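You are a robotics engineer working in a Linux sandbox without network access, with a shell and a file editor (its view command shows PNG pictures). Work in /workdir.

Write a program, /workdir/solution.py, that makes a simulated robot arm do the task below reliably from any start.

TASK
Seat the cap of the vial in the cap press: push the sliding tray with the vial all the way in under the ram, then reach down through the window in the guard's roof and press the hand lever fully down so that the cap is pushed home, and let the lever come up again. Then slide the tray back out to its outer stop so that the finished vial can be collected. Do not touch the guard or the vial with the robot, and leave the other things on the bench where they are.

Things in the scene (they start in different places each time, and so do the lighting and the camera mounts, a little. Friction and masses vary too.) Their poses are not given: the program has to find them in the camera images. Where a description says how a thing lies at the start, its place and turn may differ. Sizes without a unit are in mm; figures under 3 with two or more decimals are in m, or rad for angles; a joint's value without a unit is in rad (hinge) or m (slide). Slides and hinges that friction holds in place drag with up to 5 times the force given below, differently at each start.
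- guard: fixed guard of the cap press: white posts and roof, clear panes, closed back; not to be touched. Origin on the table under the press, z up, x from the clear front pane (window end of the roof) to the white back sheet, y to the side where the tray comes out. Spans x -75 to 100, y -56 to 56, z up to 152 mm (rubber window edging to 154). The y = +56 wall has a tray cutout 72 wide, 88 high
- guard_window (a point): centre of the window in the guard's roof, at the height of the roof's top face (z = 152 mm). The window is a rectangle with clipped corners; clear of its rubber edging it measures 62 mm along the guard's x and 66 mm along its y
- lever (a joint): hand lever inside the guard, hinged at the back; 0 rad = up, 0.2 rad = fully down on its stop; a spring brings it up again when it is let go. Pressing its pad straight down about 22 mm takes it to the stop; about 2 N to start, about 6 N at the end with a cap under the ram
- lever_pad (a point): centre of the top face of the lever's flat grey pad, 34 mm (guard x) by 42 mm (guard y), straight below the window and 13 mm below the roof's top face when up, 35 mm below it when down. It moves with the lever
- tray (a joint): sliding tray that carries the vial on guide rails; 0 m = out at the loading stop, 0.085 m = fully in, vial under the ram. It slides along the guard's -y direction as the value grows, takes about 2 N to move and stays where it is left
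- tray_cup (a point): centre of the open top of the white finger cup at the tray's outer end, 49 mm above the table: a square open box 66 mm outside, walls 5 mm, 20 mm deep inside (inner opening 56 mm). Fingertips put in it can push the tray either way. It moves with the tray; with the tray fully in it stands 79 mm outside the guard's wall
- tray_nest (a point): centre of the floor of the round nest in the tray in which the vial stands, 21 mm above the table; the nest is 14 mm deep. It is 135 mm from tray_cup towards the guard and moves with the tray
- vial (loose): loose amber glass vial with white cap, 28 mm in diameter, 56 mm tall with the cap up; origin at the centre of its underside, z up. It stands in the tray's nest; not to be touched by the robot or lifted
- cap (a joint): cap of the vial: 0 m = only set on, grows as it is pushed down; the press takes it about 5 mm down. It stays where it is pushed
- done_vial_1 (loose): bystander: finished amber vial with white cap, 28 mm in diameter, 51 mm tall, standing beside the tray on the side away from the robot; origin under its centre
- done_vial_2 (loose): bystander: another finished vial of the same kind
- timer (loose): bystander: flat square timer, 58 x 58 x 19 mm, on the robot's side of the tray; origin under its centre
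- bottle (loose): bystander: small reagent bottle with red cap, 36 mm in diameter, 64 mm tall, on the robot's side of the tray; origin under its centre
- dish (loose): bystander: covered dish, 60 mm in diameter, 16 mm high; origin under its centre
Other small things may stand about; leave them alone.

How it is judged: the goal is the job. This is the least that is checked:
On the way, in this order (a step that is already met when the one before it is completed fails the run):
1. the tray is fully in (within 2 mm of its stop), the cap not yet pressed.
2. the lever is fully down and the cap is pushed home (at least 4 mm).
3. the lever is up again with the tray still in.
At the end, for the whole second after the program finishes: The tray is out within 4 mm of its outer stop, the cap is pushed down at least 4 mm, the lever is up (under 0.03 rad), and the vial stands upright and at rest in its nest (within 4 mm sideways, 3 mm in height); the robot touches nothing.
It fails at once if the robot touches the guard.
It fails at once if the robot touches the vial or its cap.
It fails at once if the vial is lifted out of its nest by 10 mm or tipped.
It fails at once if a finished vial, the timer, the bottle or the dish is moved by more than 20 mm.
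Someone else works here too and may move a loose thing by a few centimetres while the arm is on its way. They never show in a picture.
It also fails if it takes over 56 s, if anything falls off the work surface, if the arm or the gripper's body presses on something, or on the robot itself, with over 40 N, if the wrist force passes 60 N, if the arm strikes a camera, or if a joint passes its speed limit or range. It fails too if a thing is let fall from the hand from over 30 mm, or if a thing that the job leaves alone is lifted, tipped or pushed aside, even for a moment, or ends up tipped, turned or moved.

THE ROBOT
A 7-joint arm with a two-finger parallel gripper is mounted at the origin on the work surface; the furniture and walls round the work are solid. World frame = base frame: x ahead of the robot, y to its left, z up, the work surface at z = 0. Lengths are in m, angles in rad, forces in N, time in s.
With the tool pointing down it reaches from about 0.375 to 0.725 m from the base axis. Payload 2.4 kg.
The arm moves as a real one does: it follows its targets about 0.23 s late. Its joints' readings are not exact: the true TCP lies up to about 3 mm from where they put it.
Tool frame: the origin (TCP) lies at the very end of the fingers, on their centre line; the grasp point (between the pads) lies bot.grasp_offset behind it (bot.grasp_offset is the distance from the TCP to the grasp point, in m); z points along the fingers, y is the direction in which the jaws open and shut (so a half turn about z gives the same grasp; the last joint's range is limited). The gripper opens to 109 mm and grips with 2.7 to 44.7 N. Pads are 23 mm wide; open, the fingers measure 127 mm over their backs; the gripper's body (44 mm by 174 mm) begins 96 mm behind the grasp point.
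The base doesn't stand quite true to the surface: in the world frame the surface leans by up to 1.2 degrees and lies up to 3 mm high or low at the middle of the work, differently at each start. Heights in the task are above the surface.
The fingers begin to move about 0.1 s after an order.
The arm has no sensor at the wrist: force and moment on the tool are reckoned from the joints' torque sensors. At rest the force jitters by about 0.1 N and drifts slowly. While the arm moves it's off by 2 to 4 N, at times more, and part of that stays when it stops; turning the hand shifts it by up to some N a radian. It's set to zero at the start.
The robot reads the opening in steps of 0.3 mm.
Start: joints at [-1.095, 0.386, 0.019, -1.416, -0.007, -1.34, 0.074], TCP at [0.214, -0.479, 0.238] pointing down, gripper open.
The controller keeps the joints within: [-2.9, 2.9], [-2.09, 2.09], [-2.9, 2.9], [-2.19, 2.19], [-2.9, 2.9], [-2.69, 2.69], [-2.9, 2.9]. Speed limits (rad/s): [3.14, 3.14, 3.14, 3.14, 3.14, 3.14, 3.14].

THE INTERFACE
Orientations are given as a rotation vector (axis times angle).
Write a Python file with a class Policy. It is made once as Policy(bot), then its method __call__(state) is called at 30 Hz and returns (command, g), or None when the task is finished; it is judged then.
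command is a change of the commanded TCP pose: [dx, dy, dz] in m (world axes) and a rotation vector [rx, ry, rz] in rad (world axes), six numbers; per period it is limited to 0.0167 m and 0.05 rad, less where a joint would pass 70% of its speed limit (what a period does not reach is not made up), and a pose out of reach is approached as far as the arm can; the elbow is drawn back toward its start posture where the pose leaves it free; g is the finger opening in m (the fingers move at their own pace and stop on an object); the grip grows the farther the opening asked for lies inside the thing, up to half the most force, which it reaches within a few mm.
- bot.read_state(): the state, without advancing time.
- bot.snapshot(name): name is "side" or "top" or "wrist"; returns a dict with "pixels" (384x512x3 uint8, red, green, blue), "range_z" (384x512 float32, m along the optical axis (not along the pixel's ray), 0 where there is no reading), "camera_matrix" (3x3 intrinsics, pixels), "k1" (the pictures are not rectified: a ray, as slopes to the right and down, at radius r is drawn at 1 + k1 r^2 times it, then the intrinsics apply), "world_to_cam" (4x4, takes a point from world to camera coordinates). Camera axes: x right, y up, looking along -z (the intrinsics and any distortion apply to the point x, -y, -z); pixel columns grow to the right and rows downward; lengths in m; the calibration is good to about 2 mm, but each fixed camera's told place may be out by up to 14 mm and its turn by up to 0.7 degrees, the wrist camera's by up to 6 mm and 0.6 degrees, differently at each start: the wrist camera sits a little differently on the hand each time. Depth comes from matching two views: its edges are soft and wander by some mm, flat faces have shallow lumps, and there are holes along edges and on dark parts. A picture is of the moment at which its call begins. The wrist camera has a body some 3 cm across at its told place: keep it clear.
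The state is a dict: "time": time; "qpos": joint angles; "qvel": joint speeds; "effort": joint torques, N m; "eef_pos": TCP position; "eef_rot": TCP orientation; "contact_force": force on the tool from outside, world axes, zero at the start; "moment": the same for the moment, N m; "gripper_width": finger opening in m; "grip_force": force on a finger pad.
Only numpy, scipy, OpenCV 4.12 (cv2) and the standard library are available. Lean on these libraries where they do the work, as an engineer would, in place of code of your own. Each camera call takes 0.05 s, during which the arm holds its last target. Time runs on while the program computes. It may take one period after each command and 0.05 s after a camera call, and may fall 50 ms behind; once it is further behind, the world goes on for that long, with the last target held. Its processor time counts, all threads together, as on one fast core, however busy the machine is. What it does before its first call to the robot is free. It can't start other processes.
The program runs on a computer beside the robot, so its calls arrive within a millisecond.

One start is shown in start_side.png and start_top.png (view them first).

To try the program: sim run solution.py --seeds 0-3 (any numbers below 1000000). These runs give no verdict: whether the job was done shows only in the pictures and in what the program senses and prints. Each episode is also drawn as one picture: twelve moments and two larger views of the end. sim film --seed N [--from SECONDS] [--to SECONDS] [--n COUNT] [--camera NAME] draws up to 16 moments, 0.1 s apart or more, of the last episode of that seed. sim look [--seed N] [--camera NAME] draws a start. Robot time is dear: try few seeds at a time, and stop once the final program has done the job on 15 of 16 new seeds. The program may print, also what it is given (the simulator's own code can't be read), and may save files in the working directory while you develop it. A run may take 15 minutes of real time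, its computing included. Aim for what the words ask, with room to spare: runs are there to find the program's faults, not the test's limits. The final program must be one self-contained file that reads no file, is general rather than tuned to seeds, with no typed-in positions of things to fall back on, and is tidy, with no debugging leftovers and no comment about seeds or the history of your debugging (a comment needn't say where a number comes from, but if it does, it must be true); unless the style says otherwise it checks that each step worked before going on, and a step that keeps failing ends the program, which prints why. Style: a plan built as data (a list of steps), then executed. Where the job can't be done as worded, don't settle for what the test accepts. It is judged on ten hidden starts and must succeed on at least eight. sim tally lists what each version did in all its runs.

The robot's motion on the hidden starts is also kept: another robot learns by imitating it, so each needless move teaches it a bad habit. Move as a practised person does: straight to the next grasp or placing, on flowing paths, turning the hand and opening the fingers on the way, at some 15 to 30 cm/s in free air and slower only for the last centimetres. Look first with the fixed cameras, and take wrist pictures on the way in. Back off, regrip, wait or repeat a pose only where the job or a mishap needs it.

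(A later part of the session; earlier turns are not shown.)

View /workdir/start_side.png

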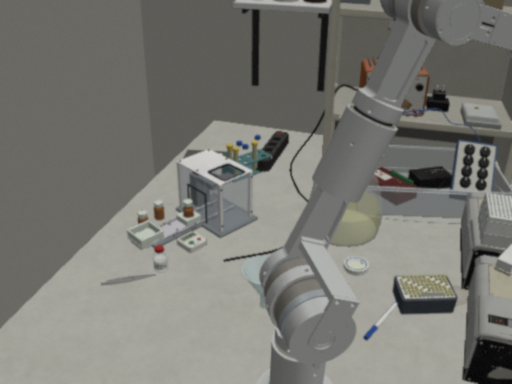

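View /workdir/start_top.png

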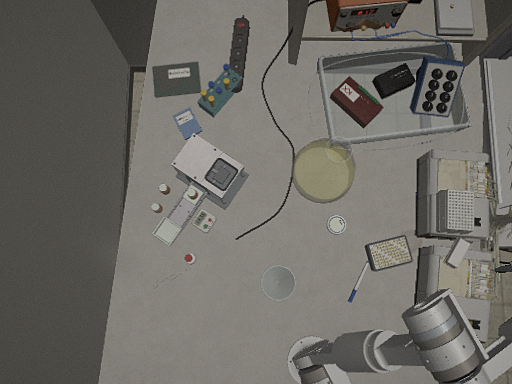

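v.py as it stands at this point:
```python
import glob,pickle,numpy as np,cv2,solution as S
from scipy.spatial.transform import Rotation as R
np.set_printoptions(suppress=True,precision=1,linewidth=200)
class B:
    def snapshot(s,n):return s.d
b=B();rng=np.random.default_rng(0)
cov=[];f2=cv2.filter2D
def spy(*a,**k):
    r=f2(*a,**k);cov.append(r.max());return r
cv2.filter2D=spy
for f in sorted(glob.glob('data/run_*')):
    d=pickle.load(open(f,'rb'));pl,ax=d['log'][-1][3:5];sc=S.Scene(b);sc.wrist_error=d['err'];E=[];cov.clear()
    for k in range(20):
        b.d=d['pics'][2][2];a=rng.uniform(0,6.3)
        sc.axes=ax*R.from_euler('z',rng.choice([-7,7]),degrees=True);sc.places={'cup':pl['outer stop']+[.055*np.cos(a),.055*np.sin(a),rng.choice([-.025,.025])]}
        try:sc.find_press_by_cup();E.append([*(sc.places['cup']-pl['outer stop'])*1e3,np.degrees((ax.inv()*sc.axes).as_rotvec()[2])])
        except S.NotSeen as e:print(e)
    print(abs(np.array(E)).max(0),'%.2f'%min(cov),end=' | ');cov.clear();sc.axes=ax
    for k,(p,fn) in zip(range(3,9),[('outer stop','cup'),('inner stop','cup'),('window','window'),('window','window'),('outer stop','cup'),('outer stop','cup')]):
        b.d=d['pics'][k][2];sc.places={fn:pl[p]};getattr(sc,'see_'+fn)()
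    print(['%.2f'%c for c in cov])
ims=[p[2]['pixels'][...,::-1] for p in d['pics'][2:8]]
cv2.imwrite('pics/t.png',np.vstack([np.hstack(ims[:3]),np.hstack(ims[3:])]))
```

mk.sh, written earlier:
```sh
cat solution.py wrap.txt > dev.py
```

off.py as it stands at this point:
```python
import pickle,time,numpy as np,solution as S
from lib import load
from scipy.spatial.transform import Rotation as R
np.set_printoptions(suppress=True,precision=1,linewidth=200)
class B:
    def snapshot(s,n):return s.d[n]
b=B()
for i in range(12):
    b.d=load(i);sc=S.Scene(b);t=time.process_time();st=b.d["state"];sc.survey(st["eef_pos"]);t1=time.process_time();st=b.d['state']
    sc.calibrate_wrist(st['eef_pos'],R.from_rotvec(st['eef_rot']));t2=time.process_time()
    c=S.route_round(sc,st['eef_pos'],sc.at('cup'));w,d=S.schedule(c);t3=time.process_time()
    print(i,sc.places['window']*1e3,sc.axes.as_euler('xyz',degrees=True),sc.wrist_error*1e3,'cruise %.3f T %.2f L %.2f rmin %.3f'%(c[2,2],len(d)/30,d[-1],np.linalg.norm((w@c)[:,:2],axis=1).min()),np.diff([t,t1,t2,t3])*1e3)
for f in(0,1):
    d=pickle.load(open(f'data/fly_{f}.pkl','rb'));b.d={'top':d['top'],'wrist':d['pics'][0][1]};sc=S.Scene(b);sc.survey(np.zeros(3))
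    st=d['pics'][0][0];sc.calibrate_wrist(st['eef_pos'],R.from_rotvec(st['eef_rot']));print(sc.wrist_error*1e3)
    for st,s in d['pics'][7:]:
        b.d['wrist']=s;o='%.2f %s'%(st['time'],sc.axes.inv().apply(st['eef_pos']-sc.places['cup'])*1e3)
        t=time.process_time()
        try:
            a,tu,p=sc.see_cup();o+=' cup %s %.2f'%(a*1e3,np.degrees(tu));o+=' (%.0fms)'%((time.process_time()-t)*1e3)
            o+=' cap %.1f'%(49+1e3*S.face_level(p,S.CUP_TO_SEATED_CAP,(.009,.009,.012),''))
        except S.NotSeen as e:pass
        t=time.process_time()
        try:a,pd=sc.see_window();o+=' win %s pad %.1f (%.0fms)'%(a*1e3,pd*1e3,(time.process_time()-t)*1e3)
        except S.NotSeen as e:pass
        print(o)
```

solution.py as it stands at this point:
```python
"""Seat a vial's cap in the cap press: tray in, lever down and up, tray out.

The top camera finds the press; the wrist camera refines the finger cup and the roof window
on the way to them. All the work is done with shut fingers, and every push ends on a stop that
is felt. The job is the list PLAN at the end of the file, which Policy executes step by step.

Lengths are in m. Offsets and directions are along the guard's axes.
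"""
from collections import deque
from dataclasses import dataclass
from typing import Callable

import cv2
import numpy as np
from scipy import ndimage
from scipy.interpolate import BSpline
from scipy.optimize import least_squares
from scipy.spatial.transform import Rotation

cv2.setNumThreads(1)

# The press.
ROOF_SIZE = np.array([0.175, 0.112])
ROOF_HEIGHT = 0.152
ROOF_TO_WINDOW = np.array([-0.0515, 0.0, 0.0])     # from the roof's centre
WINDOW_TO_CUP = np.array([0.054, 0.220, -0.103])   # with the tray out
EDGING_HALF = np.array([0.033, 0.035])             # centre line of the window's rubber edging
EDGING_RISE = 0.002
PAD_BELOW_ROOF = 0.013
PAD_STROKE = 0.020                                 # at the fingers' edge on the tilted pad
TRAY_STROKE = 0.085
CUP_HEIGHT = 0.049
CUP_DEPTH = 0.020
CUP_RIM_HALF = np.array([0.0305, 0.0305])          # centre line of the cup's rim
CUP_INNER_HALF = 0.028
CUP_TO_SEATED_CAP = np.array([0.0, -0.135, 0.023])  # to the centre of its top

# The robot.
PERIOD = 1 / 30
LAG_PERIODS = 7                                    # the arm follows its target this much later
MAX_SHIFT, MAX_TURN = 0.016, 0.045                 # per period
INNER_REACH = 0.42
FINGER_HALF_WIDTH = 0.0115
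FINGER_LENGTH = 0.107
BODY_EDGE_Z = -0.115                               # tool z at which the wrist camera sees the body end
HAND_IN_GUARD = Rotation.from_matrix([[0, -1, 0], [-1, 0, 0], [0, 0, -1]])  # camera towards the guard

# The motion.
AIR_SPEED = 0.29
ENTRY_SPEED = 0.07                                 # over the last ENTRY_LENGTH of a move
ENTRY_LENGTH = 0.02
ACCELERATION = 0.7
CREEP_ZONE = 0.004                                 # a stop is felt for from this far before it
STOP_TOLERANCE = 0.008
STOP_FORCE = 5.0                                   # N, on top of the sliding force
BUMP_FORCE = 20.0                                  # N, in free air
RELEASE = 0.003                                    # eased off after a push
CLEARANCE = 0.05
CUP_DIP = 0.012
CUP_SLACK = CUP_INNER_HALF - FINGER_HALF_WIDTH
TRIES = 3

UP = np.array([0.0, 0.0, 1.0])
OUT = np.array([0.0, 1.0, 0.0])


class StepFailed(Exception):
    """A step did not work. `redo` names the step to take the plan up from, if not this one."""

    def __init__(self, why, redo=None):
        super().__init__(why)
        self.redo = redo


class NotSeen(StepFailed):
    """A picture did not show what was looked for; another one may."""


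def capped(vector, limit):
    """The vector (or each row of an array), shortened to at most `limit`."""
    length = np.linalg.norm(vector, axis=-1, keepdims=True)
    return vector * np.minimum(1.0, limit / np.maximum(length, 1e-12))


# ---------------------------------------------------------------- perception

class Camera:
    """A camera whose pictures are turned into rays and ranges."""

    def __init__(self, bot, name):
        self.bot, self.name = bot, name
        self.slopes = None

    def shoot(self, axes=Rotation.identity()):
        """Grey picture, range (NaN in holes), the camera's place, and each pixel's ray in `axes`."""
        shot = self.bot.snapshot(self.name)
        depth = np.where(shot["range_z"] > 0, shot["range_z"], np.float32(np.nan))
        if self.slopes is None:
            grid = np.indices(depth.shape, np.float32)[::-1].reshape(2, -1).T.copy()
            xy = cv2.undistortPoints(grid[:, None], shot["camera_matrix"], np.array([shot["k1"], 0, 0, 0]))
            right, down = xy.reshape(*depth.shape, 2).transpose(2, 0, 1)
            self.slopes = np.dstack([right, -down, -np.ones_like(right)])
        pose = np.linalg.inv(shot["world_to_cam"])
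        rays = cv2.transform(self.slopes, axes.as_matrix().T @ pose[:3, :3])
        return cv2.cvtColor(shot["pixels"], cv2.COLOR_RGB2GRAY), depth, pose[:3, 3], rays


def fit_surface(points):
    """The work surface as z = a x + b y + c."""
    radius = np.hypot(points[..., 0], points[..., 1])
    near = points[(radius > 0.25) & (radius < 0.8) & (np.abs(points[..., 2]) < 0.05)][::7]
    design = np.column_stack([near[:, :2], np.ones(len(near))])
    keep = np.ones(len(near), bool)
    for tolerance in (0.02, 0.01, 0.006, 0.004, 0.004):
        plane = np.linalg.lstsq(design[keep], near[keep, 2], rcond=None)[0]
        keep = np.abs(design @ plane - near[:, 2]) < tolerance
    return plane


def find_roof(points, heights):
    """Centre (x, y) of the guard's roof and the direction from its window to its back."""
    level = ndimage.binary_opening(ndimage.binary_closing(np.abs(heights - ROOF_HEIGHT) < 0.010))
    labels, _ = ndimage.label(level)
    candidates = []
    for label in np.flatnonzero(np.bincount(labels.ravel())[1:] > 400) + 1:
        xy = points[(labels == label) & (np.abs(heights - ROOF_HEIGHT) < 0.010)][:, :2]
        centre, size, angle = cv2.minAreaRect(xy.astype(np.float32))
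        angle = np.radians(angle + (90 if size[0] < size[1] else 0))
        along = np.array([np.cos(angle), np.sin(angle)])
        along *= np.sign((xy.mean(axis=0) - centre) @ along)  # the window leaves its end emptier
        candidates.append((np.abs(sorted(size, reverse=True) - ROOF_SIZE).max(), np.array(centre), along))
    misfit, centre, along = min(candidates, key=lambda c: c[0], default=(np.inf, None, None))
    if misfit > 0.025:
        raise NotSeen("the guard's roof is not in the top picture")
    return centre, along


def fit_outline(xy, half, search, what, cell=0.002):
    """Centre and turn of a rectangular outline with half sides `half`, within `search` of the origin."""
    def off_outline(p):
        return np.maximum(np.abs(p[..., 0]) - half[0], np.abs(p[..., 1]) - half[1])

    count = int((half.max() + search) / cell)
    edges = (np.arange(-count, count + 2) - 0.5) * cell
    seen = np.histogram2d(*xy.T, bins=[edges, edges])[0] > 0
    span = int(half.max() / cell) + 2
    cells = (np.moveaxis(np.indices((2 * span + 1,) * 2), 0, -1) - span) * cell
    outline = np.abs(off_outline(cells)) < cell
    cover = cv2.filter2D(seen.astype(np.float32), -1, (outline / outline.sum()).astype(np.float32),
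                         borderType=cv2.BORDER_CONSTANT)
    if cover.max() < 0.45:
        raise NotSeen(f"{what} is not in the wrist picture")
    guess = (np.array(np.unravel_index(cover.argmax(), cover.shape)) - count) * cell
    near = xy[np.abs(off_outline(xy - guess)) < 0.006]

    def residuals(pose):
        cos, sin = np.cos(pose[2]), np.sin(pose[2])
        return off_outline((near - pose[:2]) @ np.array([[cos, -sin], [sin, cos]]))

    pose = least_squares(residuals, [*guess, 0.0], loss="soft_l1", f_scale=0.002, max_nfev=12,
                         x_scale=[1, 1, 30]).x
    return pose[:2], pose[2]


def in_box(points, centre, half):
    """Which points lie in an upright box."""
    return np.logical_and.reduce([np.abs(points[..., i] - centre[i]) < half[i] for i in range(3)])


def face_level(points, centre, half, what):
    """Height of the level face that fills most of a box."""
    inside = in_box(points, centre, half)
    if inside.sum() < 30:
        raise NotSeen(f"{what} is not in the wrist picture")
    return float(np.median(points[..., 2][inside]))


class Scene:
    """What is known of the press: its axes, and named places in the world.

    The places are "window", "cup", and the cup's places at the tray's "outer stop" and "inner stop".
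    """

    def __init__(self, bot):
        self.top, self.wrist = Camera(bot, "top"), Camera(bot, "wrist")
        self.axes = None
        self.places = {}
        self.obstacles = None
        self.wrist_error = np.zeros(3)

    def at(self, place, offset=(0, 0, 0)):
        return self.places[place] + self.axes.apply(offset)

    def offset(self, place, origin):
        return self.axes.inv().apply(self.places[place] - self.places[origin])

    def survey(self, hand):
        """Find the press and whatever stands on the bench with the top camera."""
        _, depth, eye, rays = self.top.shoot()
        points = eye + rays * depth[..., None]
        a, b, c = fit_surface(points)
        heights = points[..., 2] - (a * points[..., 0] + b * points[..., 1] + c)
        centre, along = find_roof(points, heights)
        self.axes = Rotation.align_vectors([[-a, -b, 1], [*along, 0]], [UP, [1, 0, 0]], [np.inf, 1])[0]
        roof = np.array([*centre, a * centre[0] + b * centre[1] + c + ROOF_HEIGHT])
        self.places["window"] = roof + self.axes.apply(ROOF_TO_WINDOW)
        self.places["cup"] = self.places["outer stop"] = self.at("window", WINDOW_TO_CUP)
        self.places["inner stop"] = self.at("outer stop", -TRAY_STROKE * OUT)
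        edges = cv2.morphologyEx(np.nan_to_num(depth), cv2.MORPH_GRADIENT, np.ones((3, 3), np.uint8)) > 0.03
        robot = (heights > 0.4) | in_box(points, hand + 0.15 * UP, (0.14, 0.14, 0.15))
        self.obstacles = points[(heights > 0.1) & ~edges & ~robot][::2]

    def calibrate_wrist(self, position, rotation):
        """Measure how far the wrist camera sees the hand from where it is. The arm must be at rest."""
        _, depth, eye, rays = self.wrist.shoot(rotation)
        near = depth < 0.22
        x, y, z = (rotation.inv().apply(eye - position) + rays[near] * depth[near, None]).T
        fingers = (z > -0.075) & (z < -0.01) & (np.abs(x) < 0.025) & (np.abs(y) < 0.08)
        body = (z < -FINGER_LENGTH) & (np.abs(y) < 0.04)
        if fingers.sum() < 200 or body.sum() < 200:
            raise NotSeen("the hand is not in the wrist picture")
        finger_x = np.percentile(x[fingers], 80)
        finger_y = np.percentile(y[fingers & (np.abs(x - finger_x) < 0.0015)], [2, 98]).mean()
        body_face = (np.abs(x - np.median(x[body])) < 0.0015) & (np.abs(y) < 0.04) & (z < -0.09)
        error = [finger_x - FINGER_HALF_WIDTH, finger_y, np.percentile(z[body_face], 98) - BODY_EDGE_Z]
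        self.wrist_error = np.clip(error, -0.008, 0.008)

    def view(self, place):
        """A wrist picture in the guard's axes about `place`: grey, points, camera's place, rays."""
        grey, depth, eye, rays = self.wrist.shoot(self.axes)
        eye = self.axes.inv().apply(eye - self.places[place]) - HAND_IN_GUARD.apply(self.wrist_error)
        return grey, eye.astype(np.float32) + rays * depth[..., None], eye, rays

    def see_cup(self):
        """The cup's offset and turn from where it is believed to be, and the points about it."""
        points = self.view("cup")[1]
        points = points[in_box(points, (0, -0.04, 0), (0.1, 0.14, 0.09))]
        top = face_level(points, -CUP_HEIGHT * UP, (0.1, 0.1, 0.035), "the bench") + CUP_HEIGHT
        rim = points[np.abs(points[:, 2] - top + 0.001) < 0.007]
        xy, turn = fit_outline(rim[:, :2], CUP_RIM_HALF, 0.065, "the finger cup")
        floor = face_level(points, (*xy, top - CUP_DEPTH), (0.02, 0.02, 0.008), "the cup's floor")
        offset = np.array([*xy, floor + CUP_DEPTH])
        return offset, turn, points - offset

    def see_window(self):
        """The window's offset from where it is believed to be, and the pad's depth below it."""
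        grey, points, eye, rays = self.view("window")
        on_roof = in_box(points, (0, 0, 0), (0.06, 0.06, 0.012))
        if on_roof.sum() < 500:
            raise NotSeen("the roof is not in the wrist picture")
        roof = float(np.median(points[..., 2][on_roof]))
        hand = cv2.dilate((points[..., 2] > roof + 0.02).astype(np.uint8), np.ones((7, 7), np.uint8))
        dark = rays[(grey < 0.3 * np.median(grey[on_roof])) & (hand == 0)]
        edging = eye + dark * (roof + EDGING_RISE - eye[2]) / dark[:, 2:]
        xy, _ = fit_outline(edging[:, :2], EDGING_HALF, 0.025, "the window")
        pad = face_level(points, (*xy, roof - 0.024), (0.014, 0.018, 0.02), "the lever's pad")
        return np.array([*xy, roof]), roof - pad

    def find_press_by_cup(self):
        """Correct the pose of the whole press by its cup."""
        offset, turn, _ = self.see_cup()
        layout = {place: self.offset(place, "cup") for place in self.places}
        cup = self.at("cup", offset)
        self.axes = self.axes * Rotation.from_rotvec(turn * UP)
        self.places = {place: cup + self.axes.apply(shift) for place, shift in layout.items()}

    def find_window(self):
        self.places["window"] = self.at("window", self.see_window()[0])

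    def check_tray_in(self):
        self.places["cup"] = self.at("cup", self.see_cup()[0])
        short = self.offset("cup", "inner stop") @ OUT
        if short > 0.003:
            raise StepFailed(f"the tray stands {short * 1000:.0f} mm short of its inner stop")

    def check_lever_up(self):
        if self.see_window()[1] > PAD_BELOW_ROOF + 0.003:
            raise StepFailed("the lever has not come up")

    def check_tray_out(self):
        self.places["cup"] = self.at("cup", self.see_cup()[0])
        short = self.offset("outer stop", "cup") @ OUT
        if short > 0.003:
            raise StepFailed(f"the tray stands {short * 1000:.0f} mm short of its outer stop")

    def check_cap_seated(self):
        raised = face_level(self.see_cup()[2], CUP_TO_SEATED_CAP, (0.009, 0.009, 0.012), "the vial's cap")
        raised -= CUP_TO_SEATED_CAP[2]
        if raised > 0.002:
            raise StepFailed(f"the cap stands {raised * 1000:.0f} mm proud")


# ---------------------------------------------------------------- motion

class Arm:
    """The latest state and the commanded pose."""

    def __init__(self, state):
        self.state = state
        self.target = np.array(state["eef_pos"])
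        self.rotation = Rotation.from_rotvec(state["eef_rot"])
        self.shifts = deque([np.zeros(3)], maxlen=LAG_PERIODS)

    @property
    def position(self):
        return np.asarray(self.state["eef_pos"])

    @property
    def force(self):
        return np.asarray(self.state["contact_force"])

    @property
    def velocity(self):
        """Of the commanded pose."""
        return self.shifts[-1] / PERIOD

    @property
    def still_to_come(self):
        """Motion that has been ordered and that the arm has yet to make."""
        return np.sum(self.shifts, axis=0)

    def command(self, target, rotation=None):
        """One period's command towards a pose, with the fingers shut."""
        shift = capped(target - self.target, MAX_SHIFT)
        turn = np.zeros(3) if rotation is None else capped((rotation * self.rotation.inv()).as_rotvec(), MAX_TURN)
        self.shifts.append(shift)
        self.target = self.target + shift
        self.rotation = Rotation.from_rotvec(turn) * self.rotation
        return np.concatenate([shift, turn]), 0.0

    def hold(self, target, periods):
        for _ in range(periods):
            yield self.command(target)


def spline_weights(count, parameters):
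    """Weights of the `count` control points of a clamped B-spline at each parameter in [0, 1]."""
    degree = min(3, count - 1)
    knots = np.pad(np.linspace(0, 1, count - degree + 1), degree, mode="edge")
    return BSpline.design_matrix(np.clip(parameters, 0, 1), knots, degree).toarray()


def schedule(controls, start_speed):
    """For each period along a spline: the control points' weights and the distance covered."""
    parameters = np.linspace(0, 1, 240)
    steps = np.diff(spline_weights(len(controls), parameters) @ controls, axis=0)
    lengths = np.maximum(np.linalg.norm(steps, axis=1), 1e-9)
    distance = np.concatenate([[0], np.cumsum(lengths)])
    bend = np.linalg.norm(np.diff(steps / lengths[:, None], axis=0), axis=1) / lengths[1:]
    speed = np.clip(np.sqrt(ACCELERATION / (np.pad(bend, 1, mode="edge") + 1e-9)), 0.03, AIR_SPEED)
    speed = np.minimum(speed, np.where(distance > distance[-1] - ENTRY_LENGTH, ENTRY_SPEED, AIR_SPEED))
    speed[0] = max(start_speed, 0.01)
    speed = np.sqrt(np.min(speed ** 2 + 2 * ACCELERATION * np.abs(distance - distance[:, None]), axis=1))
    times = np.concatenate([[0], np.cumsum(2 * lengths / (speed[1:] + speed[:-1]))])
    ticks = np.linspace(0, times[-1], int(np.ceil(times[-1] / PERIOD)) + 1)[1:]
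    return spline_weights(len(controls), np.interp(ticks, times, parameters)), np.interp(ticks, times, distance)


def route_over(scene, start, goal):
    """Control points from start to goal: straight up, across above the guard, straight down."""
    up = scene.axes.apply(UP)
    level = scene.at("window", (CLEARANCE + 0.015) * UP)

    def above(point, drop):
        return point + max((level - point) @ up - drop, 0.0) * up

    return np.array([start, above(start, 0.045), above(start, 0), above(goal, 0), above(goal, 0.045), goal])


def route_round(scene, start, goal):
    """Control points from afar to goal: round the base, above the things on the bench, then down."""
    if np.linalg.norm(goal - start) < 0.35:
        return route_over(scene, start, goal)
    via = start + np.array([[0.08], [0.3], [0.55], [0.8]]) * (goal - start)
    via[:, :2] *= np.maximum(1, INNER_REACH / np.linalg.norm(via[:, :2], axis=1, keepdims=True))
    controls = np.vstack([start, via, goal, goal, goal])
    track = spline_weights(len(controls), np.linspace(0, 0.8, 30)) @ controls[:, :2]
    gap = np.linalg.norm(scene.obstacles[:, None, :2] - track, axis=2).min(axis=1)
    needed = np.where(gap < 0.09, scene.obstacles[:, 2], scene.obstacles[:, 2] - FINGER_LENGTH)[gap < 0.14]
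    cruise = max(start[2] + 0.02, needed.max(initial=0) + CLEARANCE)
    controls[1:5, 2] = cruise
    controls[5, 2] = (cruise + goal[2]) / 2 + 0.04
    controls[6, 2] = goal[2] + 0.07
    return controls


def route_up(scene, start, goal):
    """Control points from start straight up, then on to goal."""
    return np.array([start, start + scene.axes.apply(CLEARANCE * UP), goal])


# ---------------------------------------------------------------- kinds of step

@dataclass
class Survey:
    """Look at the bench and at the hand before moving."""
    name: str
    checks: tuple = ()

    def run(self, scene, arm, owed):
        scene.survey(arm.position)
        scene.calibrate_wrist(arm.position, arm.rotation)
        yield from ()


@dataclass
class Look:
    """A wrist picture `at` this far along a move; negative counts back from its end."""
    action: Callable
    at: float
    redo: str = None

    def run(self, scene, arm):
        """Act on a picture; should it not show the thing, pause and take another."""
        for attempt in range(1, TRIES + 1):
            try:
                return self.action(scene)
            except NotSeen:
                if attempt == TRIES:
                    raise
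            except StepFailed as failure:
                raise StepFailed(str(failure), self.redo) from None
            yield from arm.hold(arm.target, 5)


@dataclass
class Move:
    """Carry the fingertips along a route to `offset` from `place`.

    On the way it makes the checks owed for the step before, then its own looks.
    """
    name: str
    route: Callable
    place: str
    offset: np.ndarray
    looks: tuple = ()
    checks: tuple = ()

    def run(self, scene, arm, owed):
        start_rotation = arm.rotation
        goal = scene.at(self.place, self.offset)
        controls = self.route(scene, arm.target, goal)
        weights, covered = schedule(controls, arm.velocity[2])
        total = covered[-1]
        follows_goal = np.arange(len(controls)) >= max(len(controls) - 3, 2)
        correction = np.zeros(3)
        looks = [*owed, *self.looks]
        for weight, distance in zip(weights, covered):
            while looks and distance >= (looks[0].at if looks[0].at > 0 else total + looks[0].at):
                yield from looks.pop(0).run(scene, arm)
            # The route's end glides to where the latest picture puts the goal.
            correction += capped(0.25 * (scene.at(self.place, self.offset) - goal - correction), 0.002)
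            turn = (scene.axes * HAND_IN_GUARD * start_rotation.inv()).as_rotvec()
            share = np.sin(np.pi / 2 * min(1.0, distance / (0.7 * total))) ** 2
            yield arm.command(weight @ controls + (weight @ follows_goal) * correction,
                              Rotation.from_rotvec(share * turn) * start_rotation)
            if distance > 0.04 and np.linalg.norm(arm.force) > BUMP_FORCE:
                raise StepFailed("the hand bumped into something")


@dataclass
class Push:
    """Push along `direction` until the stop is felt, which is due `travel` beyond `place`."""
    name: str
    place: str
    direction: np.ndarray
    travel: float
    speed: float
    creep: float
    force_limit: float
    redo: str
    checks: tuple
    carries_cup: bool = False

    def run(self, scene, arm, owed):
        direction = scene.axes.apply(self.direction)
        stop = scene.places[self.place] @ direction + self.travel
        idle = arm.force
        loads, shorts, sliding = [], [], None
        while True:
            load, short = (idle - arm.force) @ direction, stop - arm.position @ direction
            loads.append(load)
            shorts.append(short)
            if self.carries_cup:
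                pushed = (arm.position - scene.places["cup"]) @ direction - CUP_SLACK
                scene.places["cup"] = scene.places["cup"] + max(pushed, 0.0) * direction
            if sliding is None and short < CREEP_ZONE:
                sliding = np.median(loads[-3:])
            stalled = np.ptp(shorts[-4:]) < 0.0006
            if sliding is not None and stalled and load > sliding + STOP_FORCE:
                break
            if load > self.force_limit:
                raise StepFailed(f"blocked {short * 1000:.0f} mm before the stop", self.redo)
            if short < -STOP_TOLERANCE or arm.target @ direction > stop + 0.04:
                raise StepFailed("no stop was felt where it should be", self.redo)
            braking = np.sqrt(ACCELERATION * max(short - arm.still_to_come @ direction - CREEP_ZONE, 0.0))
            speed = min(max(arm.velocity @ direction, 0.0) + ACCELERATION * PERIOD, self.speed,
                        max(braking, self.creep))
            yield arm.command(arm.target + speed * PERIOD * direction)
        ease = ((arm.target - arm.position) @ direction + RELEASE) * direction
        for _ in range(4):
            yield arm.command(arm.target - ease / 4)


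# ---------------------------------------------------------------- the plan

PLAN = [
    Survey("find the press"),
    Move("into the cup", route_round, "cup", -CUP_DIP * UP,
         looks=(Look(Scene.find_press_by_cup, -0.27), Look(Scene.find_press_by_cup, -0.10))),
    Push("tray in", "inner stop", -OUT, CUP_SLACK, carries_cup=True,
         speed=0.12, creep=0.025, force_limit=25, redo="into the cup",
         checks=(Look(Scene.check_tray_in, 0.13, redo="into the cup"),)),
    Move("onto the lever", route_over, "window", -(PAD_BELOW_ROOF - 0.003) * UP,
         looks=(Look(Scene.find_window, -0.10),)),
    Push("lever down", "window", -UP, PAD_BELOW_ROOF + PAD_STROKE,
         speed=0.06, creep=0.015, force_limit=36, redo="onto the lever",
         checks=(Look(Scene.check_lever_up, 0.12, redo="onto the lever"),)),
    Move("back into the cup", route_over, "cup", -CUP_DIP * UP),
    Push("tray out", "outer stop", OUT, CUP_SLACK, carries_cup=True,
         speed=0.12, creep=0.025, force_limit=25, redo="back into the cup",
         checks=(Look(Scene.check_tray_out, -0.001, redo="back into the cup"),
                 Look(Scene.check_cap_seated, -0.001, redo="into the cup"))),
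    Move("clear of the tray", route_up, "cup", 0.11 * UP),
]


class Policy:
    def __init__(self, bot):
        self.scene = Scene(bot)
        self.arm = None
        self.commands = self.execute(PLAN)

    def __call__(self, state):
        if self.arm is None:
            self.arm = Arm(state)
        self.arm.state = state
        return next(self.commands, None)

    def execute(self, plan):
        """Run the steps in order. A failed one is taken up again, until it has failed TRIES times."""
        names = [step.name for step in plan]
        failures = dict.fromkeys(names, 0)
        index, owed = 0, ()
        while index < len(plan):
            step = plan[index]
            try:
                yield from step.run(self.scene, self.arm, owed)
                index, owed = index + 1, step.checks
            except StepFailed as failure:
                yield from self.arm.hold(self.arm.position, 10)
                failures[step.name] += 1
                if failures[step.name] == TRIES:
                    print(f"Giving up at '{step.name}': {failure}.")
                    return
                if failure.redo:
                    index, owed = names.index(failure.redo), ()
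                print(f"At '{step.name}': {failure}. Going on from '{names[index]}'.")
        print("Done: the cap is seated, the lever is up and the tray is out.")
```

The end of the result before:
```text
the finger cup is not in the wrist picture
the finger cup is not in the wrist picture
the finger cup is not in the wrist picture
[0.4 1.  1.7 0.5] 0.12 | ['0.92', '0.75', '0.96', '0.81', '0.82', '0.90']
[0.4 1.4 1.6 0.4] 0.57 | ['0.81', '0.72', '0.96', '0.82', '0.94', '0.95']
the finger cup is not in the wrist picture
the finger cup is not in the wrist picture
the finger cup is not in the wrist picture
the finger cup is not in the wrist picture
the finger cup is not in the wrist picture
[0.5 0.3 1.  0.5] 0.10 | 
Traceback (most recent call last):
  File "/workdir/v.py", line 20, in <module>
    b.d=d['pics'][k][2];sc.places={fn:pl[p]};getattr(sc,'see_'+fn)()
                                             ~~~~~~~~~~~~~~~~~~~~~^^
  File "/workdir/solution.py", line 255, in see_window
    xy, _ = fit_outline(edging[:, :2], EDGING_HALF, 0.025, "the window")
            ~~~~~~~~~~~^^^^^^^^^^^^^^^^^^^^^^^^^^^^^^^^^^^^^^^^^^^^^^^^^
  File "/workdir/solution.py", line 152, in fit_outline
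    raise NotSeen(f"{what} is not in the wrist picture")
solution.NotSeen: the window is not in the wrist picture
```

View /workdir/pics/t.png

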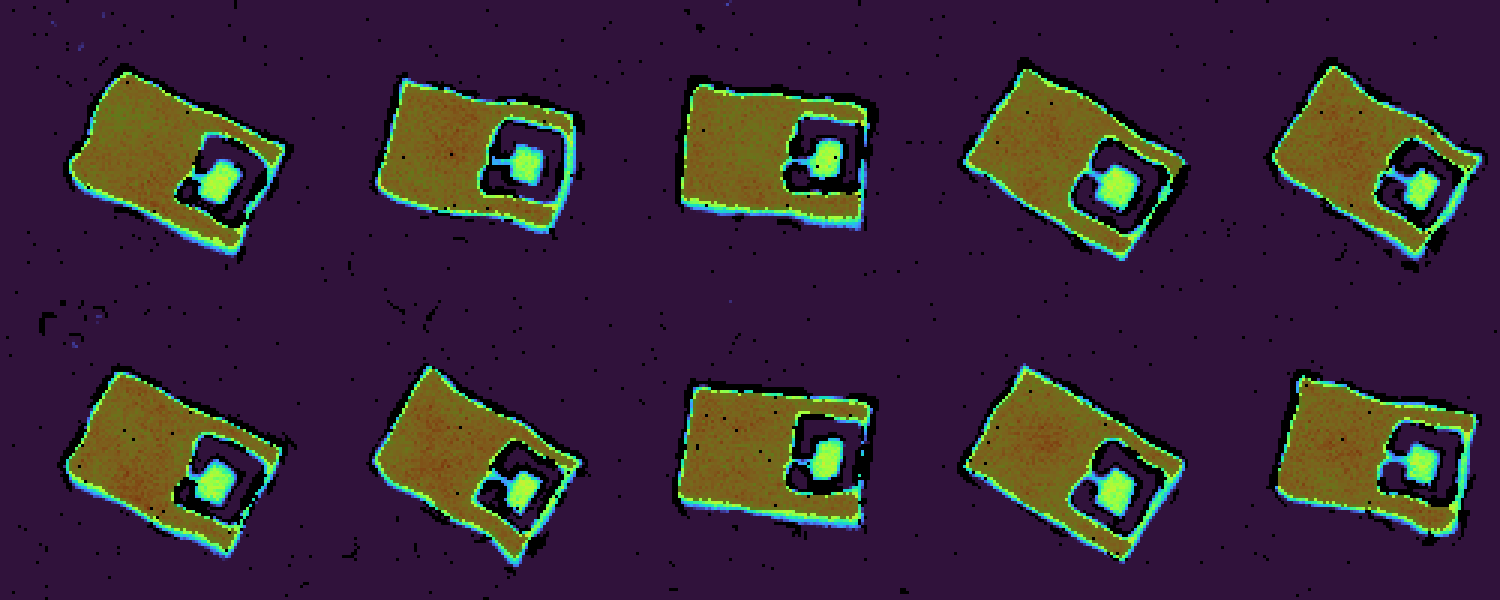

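```bash
cd /workdir; cat > v2.py <<'E'
import glob,pickle,numpy as np,cv2,solution as S
np.set_printoptions(suppress=True,precision=1,linewidth=200)
class B:
    def snapshot(s,n):return s.d
b=B();ims=[]
for f in sorted(glob.glob('data/run_*')):
    d=pickle.load(open(f,'rb'));pl,ax=d['log'][-1][3:5];sc=S.Scene(b);sc.wrist_error=d['err'];sc.axes=ax;sc.places=pl
    st,_,b.d=d['pics'][5];grey,P,eye,rays=sc.view('window')
    on=S.in_box(P,(0,0,0),(.06,.06,.012));ring=(abs(np.maximum(abs(P[...,0])-.033,abs(P[...,1])-.035))<.0012)&(abs(P[...,2])<.006)
    print(len(d['pics']),ax.inv().apply(st['eef_pos']-pl['window'])*1e3,np.median(grey[on]),np.percentile(grey[ring],[10,50,75]),np.median(grey[S.in_box(P,(0,0,-.013),(.014,.018,.004))]))
    ims.append(b.d['pixels'][...,::-1])
ims.append(ims[0]*0)
cv2.imwrite('pics/t.png',np.vstack([np.hstack(ims[:3]),np.hstack(ims[3:6])]))
E
python3 v2.py
```

View /workdir/pics/t.png

```text
9 [37.6 90.9 55.6] 137.0 [14. 18. 20.] 71.0
9 [38.7 95.7 55.7] 156.0 [18. 22. 24.] 106.0
10 [41.6 91.2 55.8] 152.0 [42. 49. 53.] 87.0
9 [39.6 91.1 52.3] 149.0 [36. 39. 40.] 112.0
9 [37.7 93.1 52.9] 139.0 [13. 17. 19.] 81.0
```

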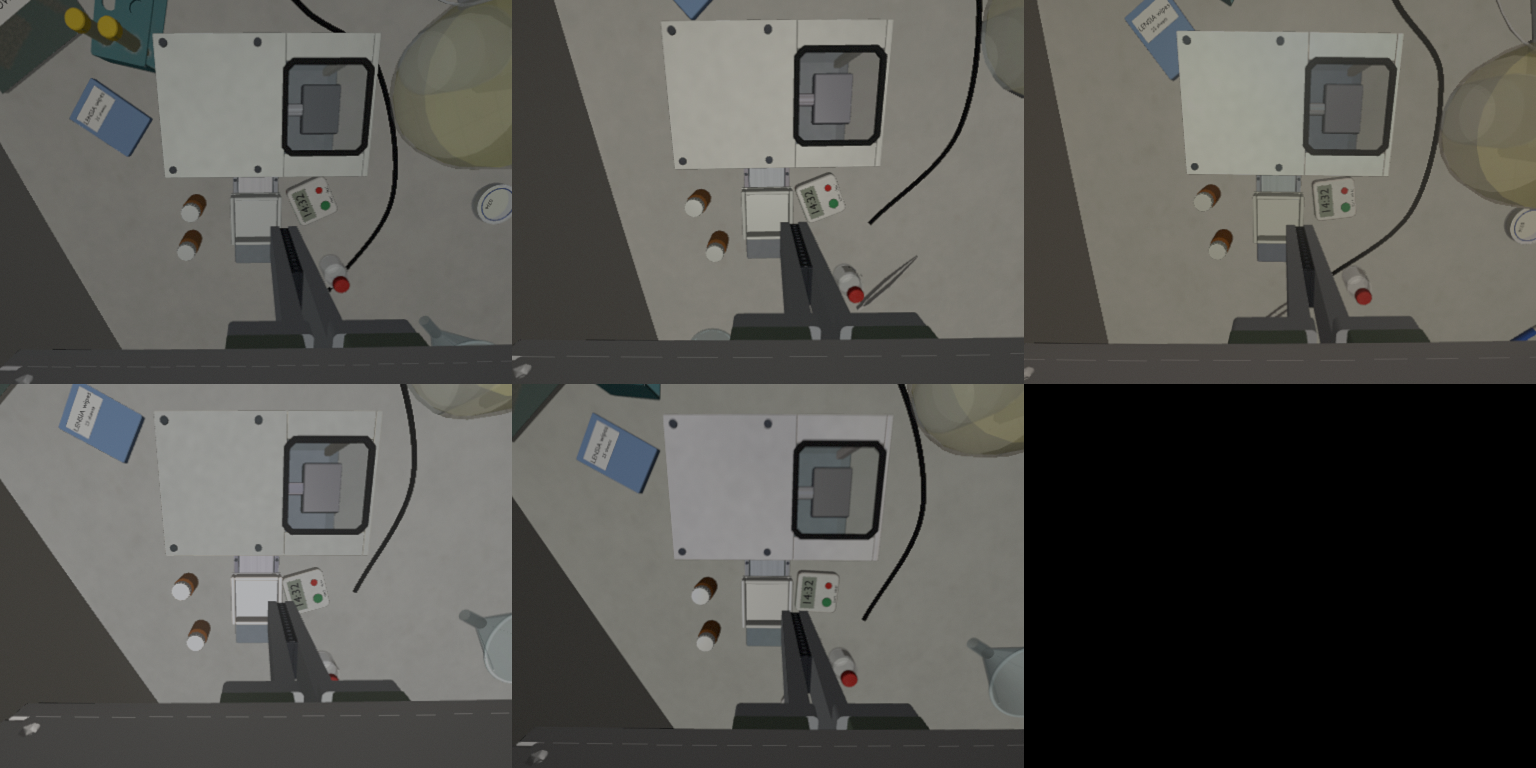

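```bash
cd /workdir; cp solution.py old.py; sed -i 's/grey < 0.3 \*/grey < 0.4 */' old.py; cat > edit.py <<'E'
s=open('solution.py').read()
def rep(a,b):
    global s
    assert s.count(a)==1,(s.count(a),a)
    s=s.replace(a,b)
def between(a,b,new):
    global s
    i=s.index(a);j=s.index(b,i) if b else len(s)
    s=s[:i]+new+s[j:]
between('EDGING_HALF =','PAD_BELOW_ROOF =','PAD_SIZE = np.array([0.034, 0.042])\n')
rep('CUP_RIM_HALF = np.array([0.0305, 0.0305])          # centre','CUP_RIM_HALF = 0.0305                              # to the centre')
between('class Camera','def fit_surface','''class Camera:
    """A camera whose depth pictures are turned into points."""

    def __init__(self, bot, name):
        self.bot, self.name = bot, name
        self.rays = None

    def shoot(self, origin=np.zeros(3), axes=Rotation.identity()):
        """Each pixel's point in the frame (`origin`, `axes`), NaN where there is no reading."""
        shot = self.bot.snapshot(self.name)
        depth = np.where(shot["range_z"] > 0, shot["range_z"], np.float32(np.nan))
        if self.rays is None:
            grid = np.indices(depth.shape, np.float32)[::-1].reshape(2, -1).T.copy()
            xy = cv2.undistortPoints(grid[:, None], shot["camera_matrix"], np.array([shot["k1"], 0, 0, 0]))
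            right, down = xy.reshape(*depth.shape, 2).transpose(2, 0, 1)
            self.rays = np.dstack([right, -down, -np.ones_like(right)])
        pose = np.linalg.inv(shot["world_to_cam"])[:3]
        pose[:, 3] -= origin
        return cv2.transform(self.rays * depth[..., None], axes.as_matrix().T @ pose)


''')
between('def fit_outline','    near = xy[','''def fit_rim(xy, search=0.065, cell=0.002):
    """Centre and turn of the cup's square rim among points at its height, within `search` of the origin."""
    def off_rim(p):
        return np.maximum(np.abs(p[..., 0]), np.abs(p[..., 1])) - CUP_RIM_HALF

    count = int((CUP_RIM_HALF + search) / cell)
    edges = (np.arange(-count, count + 2) - 0.5) * cell
    seen = np.histogram2d(*xy.T, bins=[edges, edges])[0] > 0
    span = int(CUP_RIM_HALF / cell) + 2
    cells = (np.moveaxis(np.indices((2 * span + 1,) * 2), 0, -1) - span) * cell
    rim = np.abs(off_rim(cells)) < cell
    cover = cv2.filter2D(seen.astype(np.float32), -1, (rim / rim.sum()).astype(np.float32),
                         borderType=cv2.BORDER_CONSTANT)
    if cover.max() < 0.35:
        raise NotSeen("the finger cup is not in the wrist picture")
    guess = (np.array(np.unravel_index(cover.argmax(), cover.shape)) - count) * cell
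''')
s=s.replace('off_outline','off_rim')
between('def face_level','class Scene','''def face_level(points, centre, half, what):
    """Height of the largest level face in a box."""
    heights = points[..., 2][in_box(points, centre, half)]
    if len(heights) < 30:
        raise NotSeen(f"{what} is not in the wrist picture")
    counts, edges = np.histogram(heights, bins=np.arange(heights.min() - 0.002, heights.max() + 0.004, 0.002))
    commonest = edges[ndimage.uniform_filter1d(counts, 3).argmax()] + 0.001
    return float(np.median(heights[np.abs(heights - commonest) < 0.005]))


''')
rep('''        _, depth, eye, rays = self.top.shoot()
        points = eye + rays * depth[..., None]
''','''        points = self.top.shoot()
''')
rep('''        edges = cv2.morphologyEx(np.nan_to_num(depth), cv2.MORPH_GRADIENT, np.ones((3, 3), np.uint8)) > 0.03
''','''        edges = ndimage.morphological_gradient(np.nan_to_num(heights), size=3) > 0.03
''')
between('        _, depth, eye, rays = self.wrist.shoot(rotation)','        fingers = (z','''        points = self.wrist.shoot(position, rotation)
        x, y, z = points[points[..., 2] < 0].T
''')
between('    def view(','    def find_press_by_cup','''    def view(self, place):
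        """A wrist picture as points in the guard's axes about `place`."""
        return self.wrist.shoot(self.at(place, HAND_IN_GUARD.apply(self.wrist_error)), self.axes)

    def see_cup(self):
        """The cup's offset and turn from where it is believed to be, and the points about it."""
        points = self.view("cup")
        points = points[in_box(points, (0, -0.04, 0), (0.1, 0.14, 0.09))]
        top = face_level(points, -CUP_HEIGHT * UP, (0.1, 0.1, 0.035), "the bench") + CUP_HEIGHT
        xy, turn = fit_rim(points[np.abs(points[:, 2] - top + 0.001) < 0.007, :2])
        floor = face_level(points, (*xy, top - CUP_DEPTH), (0.02, 0.02, 0.008), "the cup's floor")
        offset = np.array([*xy, floor + CUP_DEPTH])
        return offset, turn, points - offset

    def see_window(self):
        """The heights of the roof and of the lever's pad, and the points about the window."""
        points = self.view("window")
        roof = face_level(points, (0, 0, 0), (0.06, 0.06, 0.01), "the roof")
        pad = face_level(points, (0, 0, roof - 0.024), (0.014, 0.018, 0.02), "the lever's pad")
        return roof, pad, points

''')
between('    def find_window','    def check_tray_in','''    def find_window(self):
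        """Correct the window's place by the pad straight below it. The window stays put, so once is enough."""
        if self.window_found:
            return
        roof, pad, points = self.see_window()
        labels, _ = ndimage.label(in_box(points, (0, 0, pad), (0.04, 0.04, 0.003)))
        x, y, _ = points[labels == np.bincount(labels[labels > 0]).argmax()].T
        sides = np.percentile(y, [0.5, 99.5])
        beside_lever = np.abs(y - sides.mean()) >= np.ptp(sides) / 4
        extent = np.array([np.percentile(x[beside_lever], [0.5, 99.5]), sides])
        if np.abs(np.ptp(extent, axis=1) - PAD_SIZE).max() > 0.008:
            raise NotSeen("the lever's pad is not seen whole")
        self.places["window"] = self.at("window", (*extent.mean(axis=1), roof))
        self.window_found = True

''')
rep('''        if self.see_window()[1] > PAD''','''        roof, pad, _ = self.see_window()
        if roof - pad > PAD''')
rep('''        self.wrist_error = np.zeros(3)
''','''        self.wrist_error = np.zeros(3)
        self.window_found = False
''')
open('solution.py','w').write(s)
w=open('wrap.txt').read()
w=w.replace("np.round(r[0]*1e3,1))","np.round(np.array(r[0])*1e3,1))").replace("(r[1]*1e3)","((r[0]-r[1])*1e3)")
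w=w.replace("_spy('see_cup');","""_fw=Scene.find_window
def _g(self):
    a=self.places['window'];_fw(self);EV.append('window moved %s'%np.round(self.axes.inv().apply(self.places['window']-a)*1e3,1))
PLAN[3].looks[0].action=_g
_spy('see_cup');""")
open('wrap.txt','w').write(w)
E
python3 edit.py; sh mk.sh
cat > v.py <<'E'
import glob,pickle,time,numpy as np,cv2,solution as S,old
from scipy.spatial.transform import Rotation as R
np.set_printoptions(suppress=True,precision=1,linewidth=200)
class B:
    def snapshot(s,n):return s.d
b=B();rng=np.random.default_rng(0)
cov=[];f2=cv2.filter2D
def spy(*a,**k):
    r=f2(*a,**k);cov.append(r.max());return r
cv2.filter2D=spy
ptp=np.ptp;sz=[]
def sp(a,axis=None):
    r=ptp(a,axis=axis)
    if axis:sz.append(r)
    return r
np.ptp=sp
for f in sorted(glob.glob('data/run_*')):
    d=pickle.load(open(f,'rb'));pl,ax=d['log'][-1][3:5];sc=S.Scene(b);E=[];cov.clear()
    st,_,b.d=d['pics'][0];sc.survey(st['eef_pos']);st,_,b.d=d['pics'][1];sc.calibrate_wrist(st['eef_pos'],R.from_rotvec(st['eef_rot']));print('cal diff',(sc.wrist_error-d['err'])*1e3,'cruise %.3f'%S.route_round(sc,st['eef_pos'],sc.at('cup'))[2,2])
    for k in range(20):
        b.d=d['pics'][2][2];a=rng.uniform(0,6.3)
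        sc.axes=ax*R.from_euler('z',rng.choice([-7,7]),degrees=True);sc.places={'cup':pl['outer stop']+[.055*np.cos(a),.055*np.sin(a),rng.choice([-.025,.025])]}
        try:sc.find_press_by_cup();E.append([*(sc.places['cup']-pl['outer stop'])*1e3,np.degrees((ax.inv()*sc.axes).as_rotvec()[2])])
        except S.NotSeen as e:print(e)
    print(' cup',abs(np.array(E)).max(0),'%.2f'%min(cov));sc.axes=ax;b.d=d['pics'][5][2]
    o=old.Scene(b);o.axes=ax;o.places=dict(pl);o.wrist_error=d['err'];o.find_window();E=[]
    for k in range(10):
        sc.window_found=False;sc.places={'window':pl['window']+rng.uniform(-1,1,3)*[.012,.012,.006]};t=time.process_time();sc.find_window();t=time.process_time()-t
        E.append(ax.inv().apply(sc.places['window']-o.places['window'])*1e3)
    print(' win',np.mean(E,0),np.std(E,0),sz[-1]*1e3,'%.0fms'%(t*1e3))
    b.d=d['pics'][-3][2];sc.places=dict(pl);r,p,_=sc.see_window();b.d=d['pics'][-1][2];sc.check_cap_seated();print(' pad %.1f'%((r-p)*1e3))
E
OMP_NUM_THREADS=1 python3 v.py
```

```text
cal diff [ 0. -0.  0.] cruise 0.257
 cup [0.4 0.8 1.7 0.6] 0.67
 win [ 0.7 -0.4  0. ] [0. 0. 0.] [30.6 38.7] 14ms
 pad 13.2
cal diff [-0.  0.  0.] cruise 0.257
 cup [0.5 1.2 1.6 0.4] 0.63
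 win [ 1.3 -0.3  0.1] [0.  0.  0.1] [30.2 38.6] 15ms
 pad 13.3
cal diff [-0.  0.  0.] cruise 0.257
 cup [0.6 0.3 1.  0.6] 0.64
 win [ 0.8 -0.5  0.1] [0. 0. 0.] [29.9 38.1] 17ms
 pad 12.8
cal diff [ 0. -0.  0.] cruise 0.257
 cup [1.4 0.5 0.9 0.5] 0.62
 win [ 1.  -0.1  0. ] [0. 0. 0.] [30.8 38.8] 15ms
 pad 13.0
cal diff [-0. -0.  0.] cruise 0.257
 cup [0.4 1.2 0.2 0.9] 0.60
 win [1.3 0.8 0.1] [0.  0.  0.1] [30.4 37.9] 15ms
 pad 12.7
```

```bash
cd /workdir; sed -i 's/- PAD_SIZE).max() > 0.008/- PAD_SIZE).max() > 0.010/' solution.py; sh mk.sh; cp dev.py fault.py; cat >> fault.py <<'E'
_run=Push.run;_n={}
def _faulty(self,sc,arm,o):
    n=_n[self.name]=_n.get(self.name,0)+1
    g=_run(self,sc,arm,o)
    if (self.name,n)==('tray in',1):
        for _ in range(20):yield next(g)
        for _ in range(10):
            yield arm.command(arm.target)
        sc.places['cup']=arm.position*[1,1,0]+sc.places['cup']*[0,0,1]+sc.axes.apply(CUP_SLACK*OUT)
        yield arm.command(arm.target+sc.axes.apply(.008*OUT));return
    if (self.name,n)==('lever down',1):
        for _ in range(4):yield next(g)
        raise StepFailed('injected',self.redo)
    if (self.name,n)==('lever down',2):
        for _ in range(3):yield next(g)
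        return
    if (self.name,n)==('tray out',1):
        for _ in range(20):yield next(g)
        raise StepFailed('injected',self.redo)
    yield from g
Push.run=_faulty
E
sim run fault.py --seeds 5-5; python3 an.py 1
```

```text
seed 5: ran (24.13 s)
  peaks (forces smoothed over 0.04 s; joint_speed as a share of its limit): {'wrist_N': 46.33, 'joint_speed': 0.45}
  printed:
    At 'onto the lever': the tray stands 31 mm short of its inner stop. Going on from 'into the cup'.
    At 'lever down': injected. Going on from 'onto the lever'.
    At 'tray out': injected. Going on from 'back into the cup'.
    At 'tray out': blocked 38 mm before the stop. Going on from 'back into the cup'.
    Giving up at 'tray out': blocked 54 mm before the stop.
    data/run_1799220143_574398.pkl
seed 5 drawn, picture: /workdir/pics/film_20_5.png
1 run
===== data/run_1799220143_574398.pkl err [4.1 2.4 1.5] T 22.8
   see_cup 2.93 off [-1.5 -2.5  3.5] turn 1.23 cap 76.7 57ms
   see_cup 3.58 off [-0.7  0.7 -0.3] turn -0.13 cap 76.8 31ms
   see_cup 5.97 off [ 4.1 -4.  -0.4] turn -0.21 53ms
   see_cup 6.55 off [-0.2 -0.1 -0. ] turn -0.30 55ms
   see_cup 7.60 off [ 0.4  0.7 -0. ] turn 0.01 44ms
   see_cup 10.15 off [ 0.2 -1.4  0.1] turn 0.43 56ms
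   see_window 10.73 off 0.1 pad 13.1 18ms
   window moved [1.7 0.2 0.1]
   window moved [0. 0. 0.]
   see_window 14.12 off 0.1 pad 12.9 17ms
   outer [ 13.3 219.8  48.9] cup [ 14.4 181.8  49. ] yaw 63 win [544.6 225.1 148.3]
   in-window max lateral [6.4 4.6]
   tip-guard clearance 39 max air force 4.2
   tray in: 2.20s beyond -0.5 peak 12.2 mid -0.4 at [ 10.7 118.8  38.1]
   lever down: 0.57s beyond -23.8 peak 0.2 mid -1.5 at [-42.8   0.1 155.1]
   tray out: 3.20s beyond -6.3 peak 30.0 mid 0.1 at [ 12.7 191.   50.4]
```

```bash
cd /workdir; cat > edit.py <<'E'
s=open('solution.py').read()
def rep(a,b,n=1):
    global s
    assert s.count(a)==n,(s.count(a),a)
    s=s.replace(a,b)
def between(a,b,new):
    global s
    i=s.index(a);j=s.index(b,i) if b else len(s)
    s=s[:i]+new+s[j:]
between('    def find_press_by_cup','    def find_window','''    def find_cup(self):
        """Correct the cup's place and, until the tray has been moved, the whole press's pose with it."""
        offset, turn, _ = self.see_cup()
        cup = self.at("cup", offset)
        if not self.tray_moved:
            layout = {place: self.offset(place, "cup") for place in self.places}
            self.axes = self.axes * Rotation.from_rotvec(turn * UP)
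            self.places = {place: cup + self.axes.apply(shift) for place, shift in layout.items()}
        self.places["cup"] = cup

    def carry_cup(self, fingertips, direction):
        """Keep the cup's place ahead of fingertips that push it."""
        pushed = (fingertips - self.places["cup"]) @ direction - CUP_SLACK
        if pushed > 0:
            self.places["cup"] = self.places["cup"] + pushed * direction
            self.tray_moved = True

''')
rep('''        self.places["cup"] = self.at("cup", self.see_cup()[0])
''','''        self.find_cup()
''',2)
rep('''        self.window_found = False
''','''        self.window_found = False
        self.tray_moved = False
''')
rep('Scene.find_press_by_cup','Scene.find_cup',2)
between('                pushed = (arm.position','            if sliding is None','''                scene.carry_cup(arm.position, direction)
''')
rep('''    Move("back into the cup", route_over, "cup", -CUP_DIP * UP),''','''    Move("back into the cup", route_over, "cup", -CUP_DIP * UP,
         looks=(Look(Scene.find_cup, -0.10),)),''')
rep('if load > self.force_limit:','if np.linalg.norm(arm.force - idle) > self.force_limit:')
rep('force_limit=25','force_limit=28',2)
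between("            # The route's end glides",'\n\n@dataclass\nclass Push','''            turn = (scene.axes * HAND_IN_GUARD * start_rotation.inv()).as_rotvec()
            share = np.sin(np.pi / 2 * min(1.0, distance / (0.7 * total))) ** 2
            rotation = Rotation.from_rotvec(share * turn) * start_rotation
            # The route's end glides to where the latest picture puts the goal, and must get there in time.
            while True:
                error = scene.at(self.place, self.offset) - goal - correction
                correction += capped(0.25 * error, 0.002)
                yield arm.command(weight @ controls + (weight @ follows_goal) * correction, rotation)
                if np.linalg.norm(error) < 0.003 + 0.2 * (total - distance):
                    break
            if distance > 0.04 and np.linalg.norm(arm.force) > BUMP_FORCE:
                raise StepFailed("the hand bumped into something")
''')
open('solution.py','w').write(s)
E
python3 edit.py; sed -n '/^_run=Push.run/,$p' fault.py > faults.txt; sh mk.sh; cat dev.py faults.txt > fault.py; sim run fault.py --seeds 5-5; python3 an.py 1
```

```text
seed 5: ran (33.98 s)
  peaks (forces smoothed over 0.04 s; joint_speed as a share of its limit): {'wrist_N': 22.82, 'joint_speed': 0.22}
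  printed:
    At 'onto the lever': the tray stands 31 mm short of its inner stop. Going on from 'into the cup'.
    At 'lever down': injected. Going on from 'onto the lever'.
    At 'tray out': injected. Going on from 'back into the cup'.
    At 'clear of the tray': the cap stands 5 mm proud. Going on from 'into the cup'.
    Done: the cap is seated, the lever is up and the tray is out.
    data/run_1799220277_466142.pkl
seed 5 drawn, picture: /workdir/pics/film_21_5.png
1 run
===== data/run_1799220277_466142.pkl err [4.1 2.4 1.5] T 32.7
   see_cup 2.93 off [-1.5 -2.5  3.5] turn 1.23 cap 76.7 47ms
   see_cup 3.58 off [-0.7  0.7 -0.3] turn -0.13 cap 76.8 49ms
   see_cup 5.97 off [ 4.1 -4.  -0.4] turn -0.21 47ms
   see_cup 6.55 off [-0.2 -0.1 -0. ] turn -0.30 48ms
   see_cup 7.60 off [ 0.4  0.7 -0. ] turn -0.27 58ms
   see_cup 10.12 off [-0.1 -1.3  0.1] turn -0.08 37ms
   see_window 10.70 off 0.1 pad 13.0 39ms
   window moved [1.3 0.9 0.1]
   window moved [0. 0. 0.]
   see_window 14.08 off 0.1 pad 12.9 28ms
   see_cup 14.77 off [ 0.2  0.5 -0.1] turn 0.72 41ms
   see_cup 17.92 off [-0.5 20.9  0. ] turn 0.31 51ms
   see_cup 20.83 off [ 0.2 -0.9 -0. ] turn -0.17 cap 77.0 53ms
   see_cup 20.83 off [-0.1 -0.1  0. ] turn -0.13 cap 77.2 47ms
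   see_cup 21.27 off [-0.2  0.2  0.1] turn -0.18 cap 77.1 63ms
   see_cup 22.38 off [-0.1  0.3  0. ] turn 0.15 cap 77.0 80ms
   see_cup 25.33 off [ 0.6 -1.4 -0. ] turn -0.02 55ms
   window moved [0. 0. 0.]
   see_window 28.52 off 0.1 pad 13.0 30ms
   see_cup 29.23 off [-0.2  0.6 -0.1] turn 0.52 48ms
   see_cup 32.55 off [-0.1 -0.8  0.1] turn 0.21 cap 71.4 58ms
   see_cup 32.55 off [-0.1 -0.2 -0.1] turn 0.05 cap 71.5 55ms
   outer [ 13.7 219.1  48.9] cup [ 14.5 219.1  48.9] yaw 63 win [544.9 225.3 148.3]
   in-window max lateral [6.4 4.5]
   tip-guard clearance 39 max air force 4.2
   tray in: 3.73s beyond 117.9 peak 13.8 mid -0.7 at [ 10.2 118.7  38. ]
   lever down: 1.77s beyond 82.1 peak 21.5 mid -0.6 at [-42.6   2.  118.8]
   tray out: 3.87s beyond 7.2 peak 15.0 mid 0.2 at [  9.8 236.4  38. ]
```

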